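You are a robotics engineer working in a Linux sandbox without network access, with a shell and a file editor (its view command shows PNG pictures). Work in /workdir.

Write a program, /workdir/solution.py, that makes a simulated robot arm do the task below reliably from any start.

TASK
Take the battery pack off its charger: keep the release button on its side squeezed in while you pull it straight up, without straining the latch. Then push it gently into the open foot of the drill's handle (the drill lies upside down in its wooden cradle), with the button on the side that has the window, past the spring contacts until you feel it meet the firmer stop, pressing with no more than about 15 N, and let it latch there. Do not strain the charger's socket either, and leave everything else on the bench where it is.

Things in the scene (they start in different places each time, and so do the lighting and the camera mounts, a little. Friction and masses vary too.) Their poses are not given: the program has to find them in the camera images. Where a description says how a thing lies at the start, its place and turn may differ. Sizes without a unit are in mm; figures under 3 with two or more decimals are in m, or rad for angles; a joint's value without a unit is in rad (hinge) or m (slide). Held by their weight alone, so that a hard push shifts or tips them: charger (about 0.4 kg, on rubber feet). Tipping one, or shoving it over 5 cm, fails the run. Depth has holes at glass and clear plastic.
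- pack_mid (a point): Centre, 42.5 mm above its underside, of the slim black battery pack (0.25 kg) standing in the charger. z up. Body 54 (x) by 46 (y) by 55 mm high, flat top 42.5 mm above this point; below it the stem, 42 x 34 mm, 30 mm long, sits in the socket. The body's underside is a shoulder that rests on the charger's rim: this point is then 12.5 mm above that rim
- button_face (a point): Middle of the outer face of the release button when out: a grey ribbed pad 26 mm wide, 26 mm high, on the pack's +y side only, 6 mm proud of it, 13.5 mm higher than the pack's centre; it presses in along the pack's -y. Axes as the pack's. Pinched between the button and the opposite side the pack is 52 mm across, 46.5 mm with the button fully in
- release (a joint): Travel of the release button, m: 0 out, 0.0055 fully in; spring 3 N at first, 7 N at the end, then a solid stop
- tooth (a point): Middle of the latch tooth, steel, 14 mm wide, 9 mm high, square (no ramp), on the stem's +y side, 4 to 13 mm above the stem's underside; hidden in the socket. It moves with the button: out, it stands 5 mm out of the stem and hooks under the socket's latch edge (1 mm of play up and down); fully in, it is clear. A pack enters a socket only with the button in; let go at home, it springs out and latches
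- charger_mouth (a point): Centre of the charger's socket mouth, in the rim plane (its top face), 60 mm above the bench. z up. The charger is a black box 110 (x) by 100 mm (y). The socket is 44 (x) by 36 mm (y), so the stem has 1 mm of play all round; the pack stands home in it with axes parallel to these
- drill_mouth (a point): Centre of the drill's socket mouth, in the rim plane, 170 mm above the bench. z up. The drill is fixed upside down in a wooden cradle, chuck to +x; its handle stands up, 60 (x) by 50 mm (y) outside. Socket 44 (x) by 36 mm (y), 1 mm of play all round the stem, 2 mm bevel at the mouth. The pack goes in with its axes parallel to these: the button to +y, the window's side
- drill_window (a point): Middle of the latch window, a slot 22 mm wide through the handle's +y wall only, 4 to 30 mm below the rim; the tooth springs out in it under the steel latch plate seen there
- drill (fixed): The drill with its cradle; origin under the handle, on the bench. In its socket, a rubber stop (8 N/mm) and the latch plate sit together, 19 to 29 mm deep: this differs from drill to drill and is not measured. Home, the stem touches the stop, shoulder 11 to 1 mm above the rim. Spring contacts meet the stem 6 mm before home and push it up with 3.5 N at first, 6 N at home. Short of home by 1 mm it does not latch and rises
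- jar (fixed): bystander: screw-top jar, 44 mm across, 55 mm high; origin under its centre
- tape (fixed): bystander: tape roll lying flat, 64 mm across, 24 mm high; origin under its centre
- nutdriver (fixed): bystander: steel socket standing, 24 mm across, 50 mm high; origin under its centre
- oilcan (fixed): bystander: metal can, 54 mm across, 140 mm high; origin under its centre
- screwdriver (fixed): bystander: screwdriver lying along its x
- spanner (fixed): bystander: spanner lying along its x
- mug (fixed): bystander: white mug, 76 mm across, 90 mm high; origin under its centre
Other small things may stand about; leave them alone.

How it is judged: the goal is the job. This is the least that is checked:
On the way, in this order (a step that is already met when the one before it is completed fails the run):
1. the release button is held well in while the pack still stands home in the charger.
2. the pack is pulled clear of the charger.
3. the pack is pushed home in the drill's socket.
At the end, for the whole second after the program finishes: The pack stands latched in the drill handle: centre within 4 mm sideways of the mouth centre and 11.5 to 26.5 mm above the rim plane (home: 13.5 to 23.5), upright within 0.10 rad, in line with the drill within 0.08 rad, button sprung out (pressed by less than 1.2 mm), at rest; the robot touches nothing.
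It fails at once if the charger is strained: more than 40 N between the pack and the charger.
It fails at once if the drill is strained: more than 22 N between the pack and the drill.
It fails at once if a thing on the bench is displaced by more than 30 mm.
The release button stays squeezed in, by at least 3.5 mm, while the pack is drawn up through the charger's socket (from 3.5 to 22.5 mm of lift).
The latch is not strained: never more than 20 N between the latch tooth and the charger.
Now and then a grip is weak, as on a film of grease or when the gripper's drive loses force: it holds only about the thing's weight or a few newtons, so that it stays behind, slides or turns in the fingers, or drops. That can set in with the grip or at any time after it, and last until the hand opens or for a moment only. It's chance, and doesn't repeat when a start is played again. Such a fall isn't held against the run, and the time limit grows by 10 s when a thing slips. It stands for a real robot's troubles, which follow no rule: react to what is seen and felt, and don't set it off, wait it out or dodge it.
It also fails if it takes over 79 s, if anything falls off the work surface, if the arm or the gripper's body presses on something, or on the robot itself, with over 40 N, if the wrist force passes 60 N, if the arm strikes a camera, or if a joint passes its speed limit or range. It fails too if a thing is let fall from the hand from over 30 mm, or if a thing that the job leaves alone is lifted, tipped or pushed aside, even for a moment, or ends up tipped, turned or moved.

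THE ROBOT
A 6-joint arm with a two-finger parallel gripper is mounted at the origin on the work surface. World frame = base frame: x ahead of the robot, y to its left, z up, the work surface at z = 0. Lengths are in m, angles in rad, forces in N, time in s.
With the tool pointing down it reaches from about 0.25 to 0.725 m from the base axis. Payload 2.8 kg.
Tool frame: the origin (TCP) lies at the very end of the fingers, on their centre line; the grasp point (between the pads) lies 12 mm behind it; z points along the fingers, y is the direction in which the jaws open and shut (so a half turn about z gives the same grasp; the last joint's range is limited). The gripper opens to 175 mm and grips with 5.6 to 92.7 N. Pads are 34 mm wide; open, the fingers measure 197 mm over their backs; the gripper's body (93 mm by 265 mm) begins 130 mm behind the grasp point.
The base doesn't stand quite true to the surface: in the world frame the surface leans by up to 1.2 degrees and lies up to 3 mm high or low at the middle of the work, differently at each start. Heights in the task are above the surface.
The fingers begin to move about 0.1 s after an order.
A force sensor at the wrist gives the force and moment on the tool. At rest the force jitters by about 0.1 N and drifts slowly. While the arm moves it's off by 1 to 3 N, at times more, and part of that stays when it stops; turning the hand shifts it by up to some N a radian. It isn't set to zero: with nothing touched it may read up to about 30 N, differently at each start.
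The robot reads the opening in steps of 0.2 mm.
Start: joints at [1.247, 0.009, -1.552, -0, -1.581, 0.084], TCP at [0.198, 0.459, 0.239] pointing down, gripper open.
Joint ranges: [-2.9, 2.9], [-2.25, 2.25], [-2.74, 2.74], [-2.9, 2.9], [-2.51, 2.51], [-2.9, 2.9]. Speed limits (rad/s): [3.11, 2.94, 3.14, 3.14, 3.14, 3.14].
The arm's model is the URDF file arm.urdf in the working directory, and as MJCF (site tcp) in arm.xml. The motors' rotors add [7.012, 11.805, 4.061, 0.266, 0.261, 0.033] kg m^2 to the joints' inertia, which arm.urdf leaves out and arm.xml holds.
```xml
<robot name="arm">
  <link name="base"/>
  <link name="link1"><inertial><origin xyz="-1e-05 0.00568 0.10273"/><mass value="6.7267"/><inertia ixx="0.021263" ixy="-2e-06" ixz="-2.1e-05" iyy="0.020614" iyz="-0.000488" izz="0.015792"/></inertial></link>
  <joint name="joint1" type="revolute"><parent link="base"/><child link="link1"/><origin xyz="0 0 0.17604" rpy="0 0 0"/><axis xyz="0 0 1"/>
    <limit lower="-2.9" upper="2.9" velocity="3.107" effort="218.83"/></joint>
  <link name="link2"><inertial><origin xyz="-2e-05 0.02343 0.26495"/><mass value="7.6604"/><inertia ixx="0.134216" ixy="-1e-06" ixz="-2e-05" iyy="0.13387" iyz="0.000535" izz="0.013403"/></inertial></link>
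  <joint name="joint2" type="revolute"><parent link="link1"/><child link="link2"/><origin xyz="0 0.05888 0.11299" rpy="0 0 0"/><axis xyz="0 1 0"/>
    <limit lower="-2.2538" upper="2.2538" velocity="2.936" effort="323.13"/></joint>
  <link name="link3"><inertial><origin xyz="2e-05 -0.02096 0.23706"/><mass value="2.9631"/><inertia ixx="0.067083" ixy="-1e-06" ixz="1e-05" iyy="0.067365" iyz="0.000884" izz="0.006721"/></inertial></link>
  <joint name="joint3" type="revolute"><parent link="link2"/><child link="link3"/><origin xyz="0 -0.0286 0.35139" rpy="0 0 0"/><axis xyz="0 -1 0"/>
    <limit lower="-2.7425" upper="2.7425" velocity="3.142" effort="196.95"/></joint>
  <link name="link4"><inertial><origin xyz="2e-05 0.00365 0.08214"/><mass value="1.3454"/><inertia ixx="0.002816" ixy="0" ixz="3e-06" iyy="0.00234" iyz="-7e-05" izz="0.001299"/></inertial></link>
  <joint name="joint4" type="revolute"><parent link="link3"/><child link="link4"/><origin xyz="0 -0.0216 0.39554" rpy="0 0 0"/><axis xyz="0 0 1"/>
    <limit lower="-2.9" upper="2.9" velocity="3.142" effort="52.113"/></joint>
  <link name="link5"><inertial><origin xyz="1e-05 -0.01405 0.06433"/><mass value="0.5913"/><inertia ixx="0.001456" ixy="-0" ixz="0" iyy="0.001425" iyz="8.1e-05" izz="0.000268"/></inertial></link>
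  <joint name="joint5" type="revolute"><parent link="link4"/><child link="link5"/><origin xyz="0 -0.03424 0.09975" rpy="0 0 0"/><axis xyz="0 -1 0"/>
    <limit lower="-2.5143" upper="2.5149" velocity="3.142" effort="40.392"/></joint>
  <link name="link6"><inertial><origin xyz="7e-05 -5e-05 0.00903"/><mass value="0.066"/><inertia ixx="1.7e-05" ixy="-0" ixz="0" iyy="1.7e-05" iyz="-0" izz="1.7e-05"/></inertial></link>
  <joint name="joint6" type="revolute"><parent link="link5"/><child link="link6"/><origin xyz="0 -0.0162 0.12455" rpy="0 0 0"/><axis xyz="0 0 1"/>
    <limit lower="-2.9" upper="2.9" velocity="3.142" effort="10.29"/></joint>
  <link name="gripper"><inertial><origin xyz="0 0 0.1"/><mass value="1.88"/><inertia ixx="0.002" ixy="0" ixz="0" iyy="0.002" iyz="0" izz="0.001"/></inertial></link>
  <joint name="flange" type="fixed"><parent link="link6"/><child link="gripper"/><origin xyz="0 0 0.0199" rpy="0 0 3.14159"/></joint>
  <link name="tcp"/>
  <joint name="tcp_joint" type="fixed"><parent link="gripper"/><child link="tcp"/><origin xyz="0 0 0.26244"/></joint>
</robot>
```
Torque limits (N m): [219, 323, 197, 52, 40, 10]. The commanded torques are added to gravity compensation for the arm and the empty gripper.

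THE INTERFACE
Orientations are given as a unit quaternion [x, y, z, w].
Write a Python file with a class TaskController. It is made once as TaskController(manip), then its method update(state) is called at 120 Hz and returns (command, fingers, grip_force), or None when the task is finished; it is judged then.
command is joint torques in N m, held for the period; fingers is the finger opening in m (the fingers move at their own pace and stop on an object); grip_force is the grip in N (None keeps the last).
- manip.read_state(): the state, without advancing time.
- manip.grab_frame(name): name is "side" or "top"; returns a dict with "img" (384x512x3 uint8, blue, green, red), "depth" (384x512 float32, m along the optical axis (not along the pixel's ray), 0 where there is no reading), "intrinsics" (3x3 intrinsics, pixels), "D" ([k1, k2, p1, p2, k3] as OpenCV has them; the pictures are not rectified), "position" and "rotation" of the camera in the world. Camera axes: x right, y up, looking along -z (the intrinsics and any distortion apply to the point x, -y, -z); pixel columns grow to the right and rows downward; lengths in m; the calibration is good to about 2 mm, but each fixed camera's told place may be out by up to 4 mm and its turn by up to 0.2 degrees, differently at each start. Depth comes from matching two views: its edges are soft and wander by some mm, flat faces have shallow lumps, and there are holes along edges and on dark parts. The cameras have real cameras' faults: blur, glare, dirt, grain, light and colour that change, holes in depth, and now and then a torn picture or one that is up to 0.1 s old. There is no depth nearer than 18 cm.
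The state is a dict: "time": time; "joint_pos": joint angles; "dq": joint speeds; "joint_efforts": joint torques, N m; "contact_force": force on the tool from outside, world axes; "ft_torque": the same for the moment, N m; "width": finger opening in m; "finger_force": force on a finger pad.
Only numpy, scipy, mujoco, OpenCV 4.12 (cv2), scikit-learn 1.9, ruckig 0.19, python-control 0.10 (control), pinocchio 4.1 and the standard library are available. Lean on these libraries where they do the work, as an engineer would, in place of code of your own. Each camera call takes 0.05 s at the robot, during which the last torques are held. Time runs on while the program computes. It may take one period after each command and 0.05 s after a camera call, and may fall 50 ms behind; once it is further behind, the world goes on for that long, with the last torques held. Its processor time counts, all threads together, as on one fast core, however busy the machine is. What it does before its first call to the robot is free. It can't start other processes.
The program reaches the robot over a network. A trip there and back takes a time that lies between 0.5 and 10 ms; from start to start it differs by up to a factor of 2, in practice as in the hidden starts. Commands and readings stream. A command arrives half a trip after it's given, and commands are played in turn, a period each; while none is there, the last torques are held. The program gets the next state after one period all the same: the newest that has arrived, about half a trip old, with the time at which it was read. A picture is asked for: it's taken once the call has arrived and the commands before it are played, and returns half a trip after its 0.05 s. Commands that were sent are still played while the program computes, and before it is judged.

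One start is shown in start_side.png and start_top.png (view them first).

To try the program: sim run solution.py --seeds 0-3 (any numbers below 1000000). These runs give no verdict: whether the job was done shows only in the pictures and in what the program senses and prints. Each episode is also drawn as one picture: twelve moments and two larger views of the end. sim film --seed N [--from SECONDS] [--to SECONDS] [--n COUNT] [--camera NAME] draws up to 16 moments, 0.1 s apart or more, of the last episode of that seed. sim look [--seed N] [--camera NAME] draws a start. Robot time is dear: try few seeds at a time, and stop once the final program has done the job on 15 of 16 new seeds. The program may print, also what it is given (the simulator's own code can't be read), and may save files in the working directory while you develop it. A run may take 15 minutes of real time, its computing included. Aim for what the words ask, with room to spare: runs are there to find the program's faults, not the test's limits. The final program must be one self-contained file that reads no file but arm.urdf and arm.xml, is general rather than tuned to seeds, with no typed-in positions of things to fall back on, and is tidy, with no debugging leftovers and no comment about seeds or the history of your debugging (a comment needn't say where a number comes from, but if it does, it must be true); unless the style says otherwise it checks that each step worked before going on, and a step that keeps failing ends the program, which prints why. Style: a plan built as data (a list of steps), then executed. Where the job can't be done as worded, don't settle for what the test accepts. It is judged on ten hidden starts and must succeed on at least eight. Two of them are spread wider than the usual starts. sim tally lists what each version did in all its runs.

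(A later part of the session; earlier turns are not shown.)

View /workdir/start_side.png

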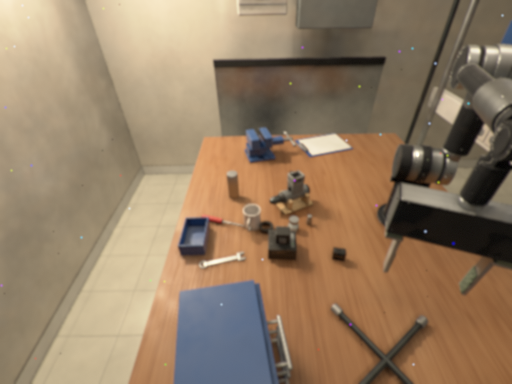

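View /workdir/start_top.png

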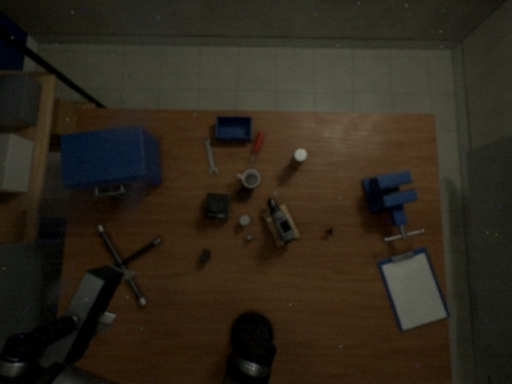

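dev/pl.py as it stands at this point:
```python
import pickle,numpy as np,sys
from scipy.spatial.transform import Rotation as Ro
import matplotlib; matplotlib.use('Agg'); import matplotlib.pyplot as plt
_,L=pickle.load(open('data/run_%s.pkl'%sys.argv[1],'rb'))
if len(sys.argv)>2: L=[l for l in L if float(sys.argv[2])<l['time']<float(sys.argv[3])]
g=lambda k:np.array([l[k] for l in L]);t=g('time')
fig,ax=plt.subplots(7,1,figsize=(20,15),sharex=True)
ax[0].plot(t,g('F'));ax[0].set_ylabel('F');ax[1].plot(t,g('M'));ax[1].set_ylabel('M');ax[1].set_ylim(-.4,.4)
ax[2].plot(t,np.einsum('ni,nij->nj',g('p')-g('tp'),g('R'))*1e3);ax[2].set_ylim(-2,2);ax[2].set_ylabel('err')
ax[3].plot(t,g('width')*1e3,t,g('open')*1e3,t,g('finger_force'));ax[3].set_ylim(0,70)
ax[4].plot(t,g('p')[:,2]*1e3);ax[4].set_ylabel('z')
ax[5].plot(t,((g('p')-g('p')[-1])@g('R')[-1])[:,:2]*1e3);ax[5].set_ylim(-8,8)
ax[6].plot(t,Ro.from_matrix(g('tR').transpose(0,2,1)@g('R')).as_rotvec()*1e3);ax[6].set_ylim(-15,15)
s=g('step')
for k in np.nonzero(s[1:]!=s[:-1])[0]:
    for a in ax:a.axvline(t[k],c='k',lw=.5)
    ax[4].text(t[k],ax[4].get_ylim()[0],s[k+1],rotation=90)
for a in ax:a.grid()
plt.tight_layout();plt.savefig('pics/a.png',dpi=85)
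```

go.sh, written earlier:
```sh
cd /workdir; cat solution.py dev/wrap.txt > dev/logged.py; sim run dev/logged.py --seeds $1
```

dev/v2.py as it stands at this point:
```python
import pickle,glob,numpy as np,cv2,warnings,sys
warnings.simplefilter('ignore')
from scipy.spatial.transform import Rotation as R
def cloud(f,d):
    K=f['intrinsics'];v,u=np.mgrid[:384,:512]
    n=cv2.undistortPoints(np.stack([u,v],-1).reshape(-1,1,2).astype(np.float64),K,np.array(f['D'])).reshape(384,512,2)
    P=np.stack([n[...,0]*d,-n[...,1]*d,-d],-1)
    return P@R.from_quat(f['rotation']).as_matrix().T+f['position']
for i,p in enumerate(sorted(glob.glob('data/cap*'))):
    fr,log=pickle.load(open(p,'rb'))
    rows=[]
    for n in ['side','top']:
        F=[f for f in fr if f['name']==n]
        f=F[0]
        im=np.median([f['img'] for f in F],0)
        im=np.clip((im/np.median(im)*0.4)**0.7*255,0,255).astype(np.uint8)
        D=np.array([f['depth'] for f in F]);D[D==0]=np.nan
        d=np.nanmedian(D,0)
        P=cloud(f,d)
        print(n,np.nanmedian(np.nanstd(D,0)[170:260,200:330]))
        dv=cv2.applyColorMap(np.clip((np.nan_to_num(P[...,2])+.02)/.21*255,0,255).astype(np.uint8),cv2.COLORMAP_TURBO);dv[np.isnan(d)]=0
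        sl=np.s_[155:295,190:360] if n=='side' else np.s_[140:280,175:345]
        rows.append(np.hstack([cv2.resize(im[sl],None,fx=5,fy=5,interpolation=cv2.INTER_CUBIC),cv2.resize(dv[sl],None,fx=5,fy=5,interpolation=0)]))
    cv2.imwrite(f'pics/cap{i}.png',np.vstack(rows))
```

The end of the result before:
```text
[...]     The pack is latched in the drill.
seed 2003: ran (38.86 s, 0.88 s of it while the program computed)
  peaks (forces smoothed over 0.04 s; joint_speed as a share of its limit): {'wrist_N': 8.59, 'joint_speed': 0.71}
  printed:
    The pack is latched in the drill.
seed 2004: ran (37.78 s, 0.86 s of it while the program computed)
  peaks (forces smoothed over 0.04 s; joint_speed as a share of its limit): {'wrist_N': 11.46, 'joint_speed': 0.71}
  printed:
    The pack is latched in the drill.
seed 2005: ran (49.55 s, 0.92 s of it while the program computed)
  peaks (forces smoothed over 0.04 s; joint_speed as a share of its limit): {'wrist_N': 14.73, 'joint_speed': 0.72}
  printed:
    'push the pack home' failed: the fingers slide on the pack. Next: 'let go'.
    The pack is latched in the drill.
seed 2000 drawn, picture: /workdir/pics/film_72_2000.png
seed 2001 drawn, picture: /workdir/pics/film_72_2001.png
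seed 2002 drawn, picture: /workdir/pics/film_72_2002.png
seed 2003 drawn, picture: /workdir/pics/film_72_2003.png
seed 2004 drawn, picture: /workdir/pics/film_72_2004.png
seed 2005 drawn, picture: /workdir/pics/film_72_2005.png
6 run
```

```bash
cd /workdir; bash dev/go.sh 2002; k=$(ls -t data/run_* | head -1 | cut -c10-14); python dev/pl.py $k 13 36
```

View /workdir/pics/a.png

View /workdir/pics/film_72_2005.png

```text
seed 2002: ran (37.63 s, 1.18 s of it while the program computed)
  peaks (forces smoothed over 0.04 s; joint_speed as a share of its limit): {'wrist_N': 12.06, 'joint_speed': 0.72}
  printed:
    0.0 find the parts | 0.8 gauge the handle | 11.2 rise | 12.1 squeeze the button | 18.8 pull the pack out | 21.2 rise | 22.5 carry the pack | 24.2 enter the socket | 30.6 push the pack home | 34.0 let it latch | 35.4 rise | The pack is latched in the drill.
    log 98111
seed 2002 drawn, picture: /workdir/pics/film_73_2002.png
1 run
```

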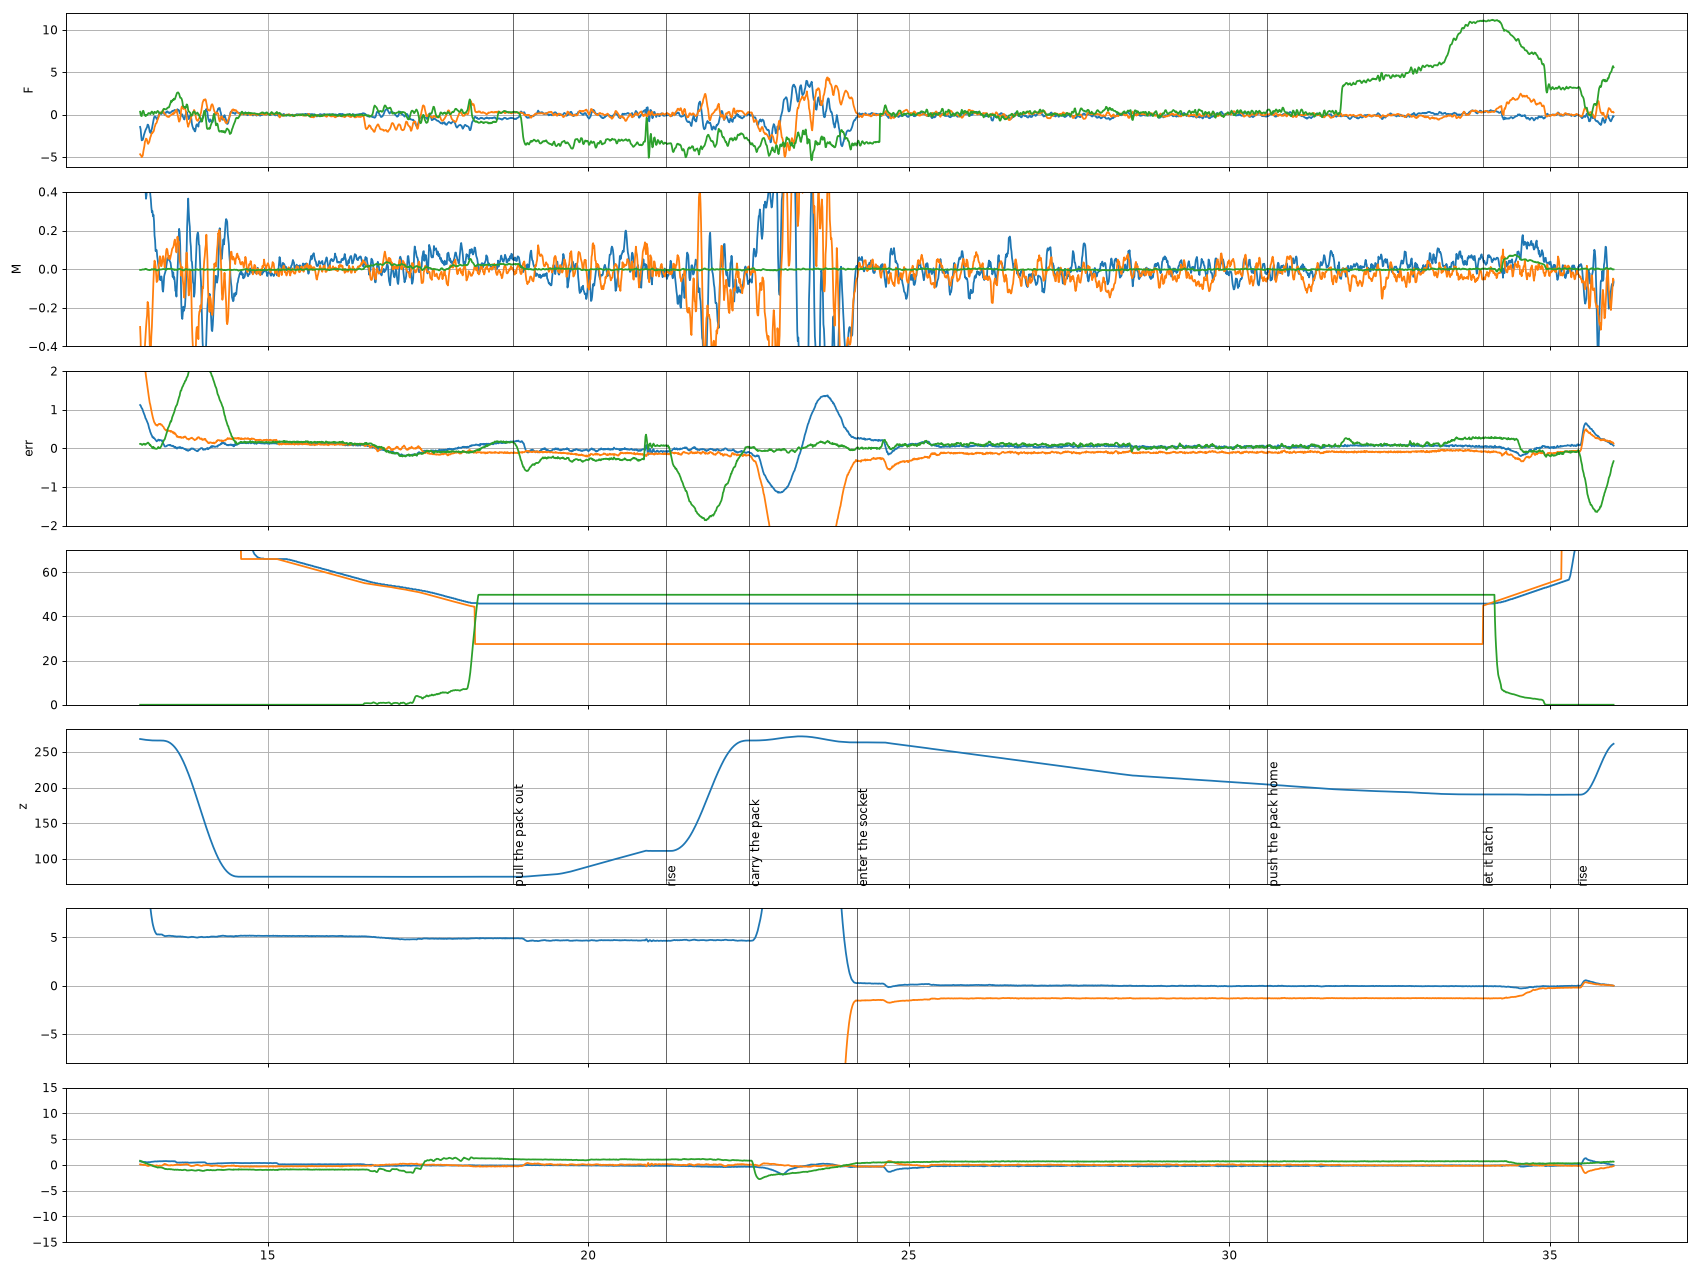

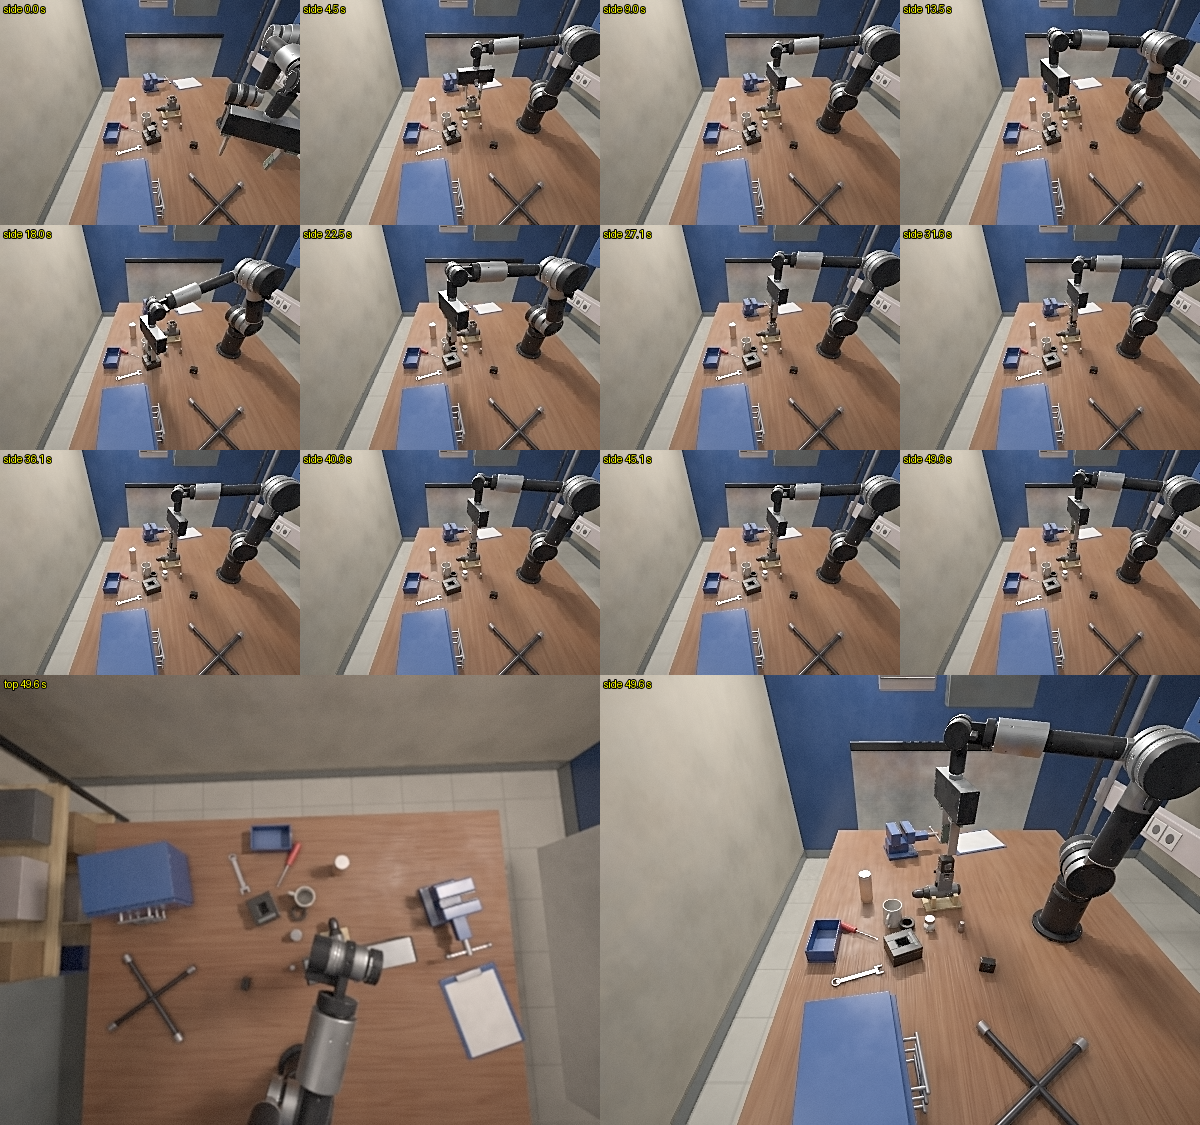

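```bash
cd /workdir; python - <<'E'
import pickle,numpy as np,glob
_,L=pickle.load(open('data/run_81788.pkl','rb'));L=[l for l in L if 'press the' in l['step']]
print([(round(l['p'][2]*1e3,1),round(l['F'][2],1)) for l in L[330::10]].__repr__().replace('np.float64',''))
for p in sorted(glob.glob('data/run*')):
    _,L=pickle.load(open(p,'rb'))
    m=lambda k:max([np.linalg.norm(l['F']) for l in L if k in l['step'] and l['finger_force']>1]+[0])
    print(p[9:14],' '.join('%s %.1f'%(k,m(k)) for k in('gauge','squeeze','pull','enter','push','latch','press')))
E
```

```text
[((238.8), (-0.2)), ((238.4), (6.3)), ((238.4), (6.6)), ((238.1), (6.7)), ((237.7), (7.0)), ((237.5), (7.5)), ((237.2), (7.5)), ((236.9), (7.5)), ((236.7), (7.5)), ((236.4), (7.4)), ((236.2), (7.7)), ((235.9), (7.9)), ((235.7), (8.0)), ((235.3), (8.1)), ((235.2), (8.8)), ((234.9), (8.4)), ((234.7), (8.8)), ((234.4), (8.9)), ((234.2), (8.9)), ((233.7), (4.6)), ((233.4), (4.7)), ((233.1), (4.9)), ((233.0), (4.9)), ((232.8), (5.8)), ((232.6), (7.3)), ((232.4), (8.6)), ((232.2), (9.8)), ((232.1), (11.3)), ((232.1), (11.1)), ((232.1), (11.2)), ((232.0), (11.2)), ((232.1), (10.7)), ((232.8), (3.5)), ((235.6), (-1.0)), ((238.8), (0.2)), ((241.1), (0.2)), ((241.9), (0.2))]
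01367 gauge 13.7 squeeze 11.2 pull 5.5 enter 4.0 push 11.3 latch 12.3 press 0.0
12016 gauge 13.4 squeeze 5.2 pull 5.2 enter 7.6 push 11.1 latch 11.6 press 0.0
16249 gauge 14.9 squeeze 3.0 pull 4.8 enter 2.8 push 11.5 latch 11.9 press 0.0
18766 gauge 9.4 squeeze 4.0 pull 4.0 enter 0.0 push 0.0 latch 0.0 press 0.0
50032 gauge 9.5 squeeze 12.1 pull 5.0 enter 4.2 push 11.7 latch 11.9 press 0.0
60153 gauge 8.6 squeeze 4.2 pull 4.9 enter 7.4 push 11.4 latch 11.7 press 0.0
60713 gauge 15.9 squeeze 6.4 pull 5.3 enter 0.0 push 11.7 latch 12.8 press 0.0
63814 gauge 11.9 squeeze 8.8 pull 9.0 enter 0.0 push 0.0 latch 0.0 press 0.0
64958 gauge 15.7 squeeze 10.9 pull 4.1 enter 5.5 push 11.6 latch 13.4 press 0.0
67223 gauge 13.4 squeeze 4.6 pull 5.3 enter 0.0 push 11.8 latch 11.6 press 0.0
73407 gauge 8.9 squeeze 4.6 pull 4.7 enter 0.0 push 11.1 latch 12.4 press 0.0
78562 gauge 7.1 squeeze 4.7 pull 5.2 enter 0.0 push 11.3 latch 11.8 press 0.0
79380 gauge 9.4 squeeze 4.5 pull 8.1 enter 0.0 push 12.3 latch 0.0 press 0.0
81788 gauge 10.1 squeeze 4.6 pull 4.8 enter 2.5 push 3.7 latch 0.0 press 11.7
83344 gauge 12.2 squeeze 5.8 pull 5.6 enter 0.0 push 10.4 latch 11.9 press 0.0
88346 gauge 17.3 squeeze 4.3 pull 5.3 enter 4.5 push 3.9 latch 0.0 press 0.0
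98111 gauge 13.7 squeeze 2.8 pull 5.1 enter 3.7 push 11.1 latch 11.2 press 0.0
```

```bash
cd /workdir; sed -i 's/^TRIES = 3/TRIES = 5/' solution.py; sim run solution.py --seeds 3000-3007 | grep -v drawn
```

```text
seed 3000: ran (38.1 s, 0.97 s of it while the program computed)
  peaks (forces smoothed over 0.04 s; joint_speed as a share of its limit): {'wrist_N': 9.22, 'joint_speed': 0.71}
  printed:
    The pack is latched in the drill.
seed 3001: ran (38.01 s, 0.93 s of it while the program computed)
  peaks (forces smoothed over 0.04 s; joint_speed as a share of its limit): {'wrist_N': 11.34, 'joint_speed': 0.71}
  printed:
    The pack is latched in the drill.
seed 3002: ran (37.49 s, 0.99 s of it while the program computed)
  peaks (forces smoothed over 0.04 s; joint_speed as a share of its limit): {'wrist_N': 8.77, 'joint_speed': 0.72}
  printed:
    The pack is latched in the drill.
seed 3003: ran (42.48 s, 0.94 s of it while the program computed)
  peaks (forces smoothed over 0.04 s; joint_speed as a share of its limit): {'wrist_N': 11.83, 'joint_speed': 0.72}
  printed:
    The pack is latched in the drill.
seed 3004: ran (39.64 s, 0.82 s of it while the program computed)
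  peaks (forces smoothed over 0.04 s; joint_speed as a share of its limit): {'wrist_N': 9.7, 'joint_speed': 0.71}
  printed:
    The pack is latched in the drill.
seed 3005: ran (45.14 s, 0.88 s of it while the program computed)
  peaks (forces smoothed over 0.04 s; joint_speed as a share of its limit): {'wrist_N': 8.52, 'joint_speed': 0.72}
  printed:
    'squeeze the button' failed: the button is not squeezed firmly in. Next: 'settle the pack'.
    The pack is latched in the drill.
seed 3006: ran (37.2 s, 0.95 s of it while the program computed)
  peaks (forces smoothed over 0.04 s; joint_speed as a share of its limit): {'wrist_N': 10.91, 'joint_speed': 0.72}
  printed:
    The pack is latched in the drill.
seed 3007: ran (38.23 s, 0.93 s of it while the program computed)
  peaks (forces smoothed over 0.04 s; joint_speed as a share of its limit): {'wrist_N': 9.54, 'joint_speed': 0.71}
  printed:
    The pack is latched in the drill.
8 run
```

```bash
cd /workdir; sim run solution.py --seeds 3008-3015 | grep -v drawn; python - <<'E'
import cv2,glob,numpy as np
T=[]
for s in range(3000,3016):
    im=cv2.imread(sorted(glob.glob(f'pics/film_*_{s}.png'))[-1])
    a=cv2.resize(im[75:200,95:225],(234,225));b=cv2.resize(im[675+150:675+400,600+190:600+450],(234,225))
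    t=np.hstack([a,b]);cv2.putText(t,str(s),(3,15),0,.5,(0,255,255),2);T.append(t)
cv2.imwrite('pics/a.png',np.vstack([np.hstack(T[i:i+4]) for i in range(0,16,4)]))
T=[cv2.resize(cv2.imread(sorted(glob.glob(f'pics/film_*_{s}.png'))[-1])[675+140:675+330,600+240:600+420],None,fx=2.2,fy=2.2,interpolation=cv2.INTER_CUBIC) for s in range(3000,3016)]
cv2.imwrite('pics/b.png',np.vstack([np.hstack(T[i:i+4]) for i in range(0,16,4)]))
E
```

View /workdir/pics/a.png

View /workdir/pics/b.png

```text
seed 3008: ran (38.98 s, 0.96 s of it while the program computed)
  peaks (forces smoothed over 0.04 s; joint_speed as a share of its limit): {'wrist_N': 10.07, 'joint_speed': 0.72}
  printed:
    The pack is latched in the drill.
seed 3009: ran (38.16 s, 0.91 s of it while the program computed)
  peaks (forces smoothed over 0.04 s; joint_speed as a share of its limit): {'wrist_N': 8.82, 'joint_speed': 0.72}
  printed:
    The pack is latched in the drill.
seed 3010: ran (50.07 s, 0.95 s of it while the program computed)
  peaks (forces smoothed over 0.04 s; joint_speed as a share of its limit): {'wrist_N': 16.72, 'joint_speed': 0.71}
  printed:
    'pull the pack out' failed: the grip gave way in the socket. Next: 'settle the pack'.
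    The pack is latched in the drill.
seed 3011: ran (39.33 s, 0.9 s of it while the program computed)
  peaks (forces smoothed over 0.04 s; joint_speed as a share of its limit): {'wrist_N': 11.21, 'joint_speed': 0.71}
  printed:
    The pack is latched in the drill.
seed 3012: ran (36.83 s, 0.85 s of it while the program computed)
  peaks (forces smoothed over 0.04 s; joint_speed as a share of its limit): {'wrist_N': 14.64, 'joint_speed': 0.72}
  printed:
    The pack is latched in the drill.
seed 3013: ran (37.57 s, 0.87 s of it while the program computed)
  peaks (forces smoothed over 0.04 s; joint_speed as a share of its limit): {'wrist_N': 11.4, 'joint_speed': 0.71}
  printed:
    The pack is latched in the drill.
seed 3014: ran (37.09 s, 0.96 s of it while the program computed)
  peaks (forces smoothed over 0.04 s; joint_speed as a share of its limit): {'wrist_N': 15.25, 'joint_speed': 0.72}
  printed:
    The pack is latched in the drill.
seed 3015: ran (37.41 s, 0.85 s of it while the program computed)
  peaks (forces smoothed over 0.04 s; joint_speed as a share of its limit): {'wrist_N': 13.36, 'joint_speed': 0.72}
  printed:
    The pack is latched in the drill.
8 run
```

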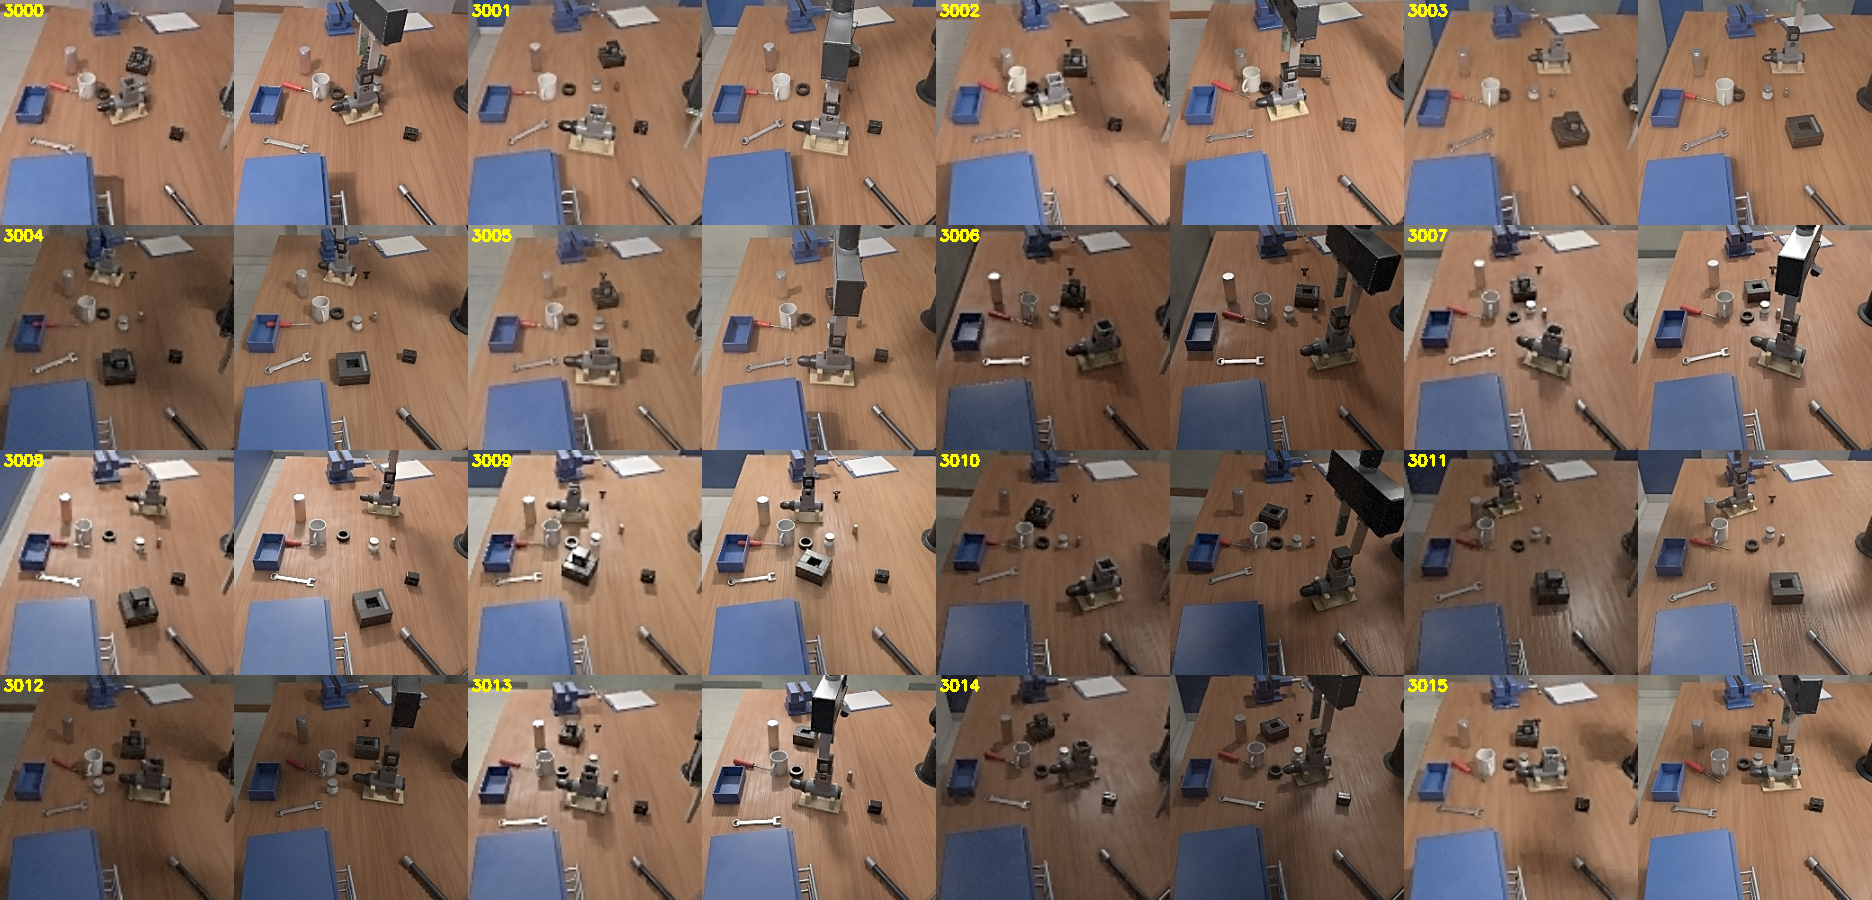

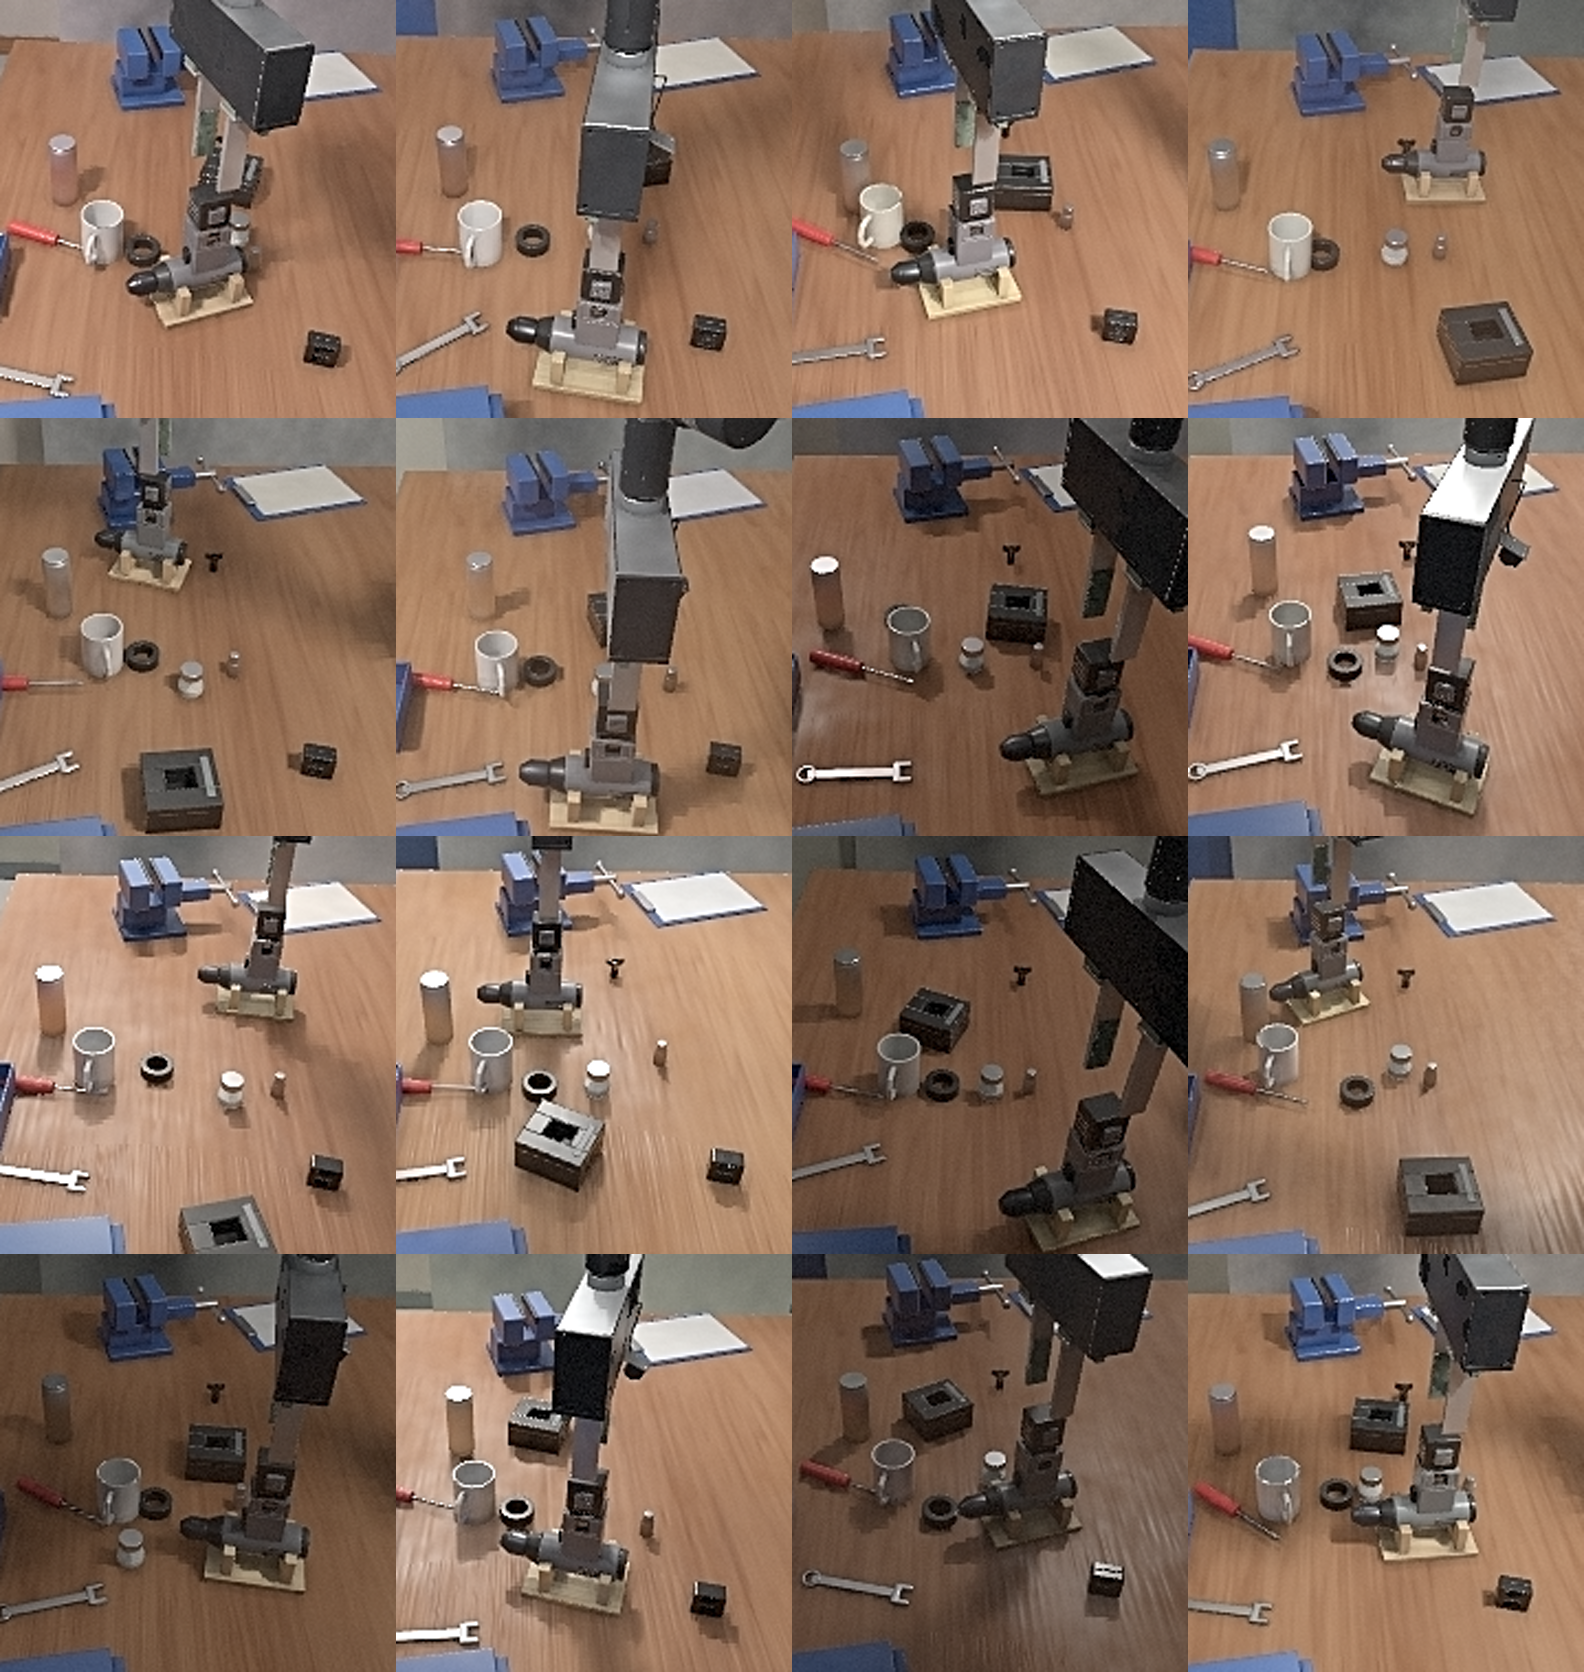

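```bash
cd /workdir; grep -n -i -E "print\(|dbg|seed|open\(" solution.py; wc -l solution.py; sim tally | tail -32
```

```text
1008:                    print(f"Giving up at '{step.name}': {failure}.")
1010:                print(f"'{step.name}' failed: {failure}. Next: '{remedy[0].name}'.")
1012:        print("The pack is latched in the drill.")
1020 solution.py
versions 1-11: 27 runs
version 12, dev/cap.py: 1 runs, on seeds 12; peak wrist force 0 N, highest fall 0 mm, largest shift of a thing to be left alone 0 mm
version 13, dev/cap.py: 30 runs, on seeds 100-129; peak wrist force 0 N, highest fall 0 mm, largest shift of a thing to be left alone 0 mm
version 14, dev/f_regrip.py: 1 runs, on seeds 12; peak wrist force 13 N, highest fall 0 mm, largest shift of a thing to be left alone 0 mm
version 15, dev/f_drop70.py: 1 runs, on seeds 6; peak wrist force 9 N, highest fall 160 mm, largest shift of a thing to be left alone 0 mm
version 16, dev/f_open.py: 2 runs, on seeds 7-8; peak wrist force 11 N, highest fall 25 mm, largest shift of a thing to be left alone 0 mm
version 17, dev/f_open.py: 1 runs, on seeds 7; peak wrist force 8 N, highest fall 25 mm, largest shift of a thing to be left alone 0 mm
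version 18, dev/f_open.py: 1 runs, on seeds 7; peak wrist force 12 N, highest fall 0 mm, largest shift of a thing to be left alone 0 mm
version 19, dev/f_open.py: 1 runs, on seeds 9; peak wrist force 59 N, highest fall 28 mm, largest shift of a thing to be left alone 0 mm
version 20, dev/f_open.py: 1 runs, on seeds 9; peak wrist force 16 N, highest fall 27 mm, largest shift of a thing to be left alone 0 mm
version 21, solution.py: 6 runs, on seeds 2000-2005; peak wrist force 15 N, highest fall 0 mm, largest shift of a thing to be left alone 0 mm
version 22, dev/logged.py: 1 runs, on seeds 2002; peak wrist force 12 N, highest fall 0 mm, largest shift of a thing to be left alone 0 mm
version 23, solution.py as it stands: 16 runs, on seeds 3000-3015; peak wrist force 17 N, highest fall 0 mm, largest shift of a thing to be left alone 0 mm
```

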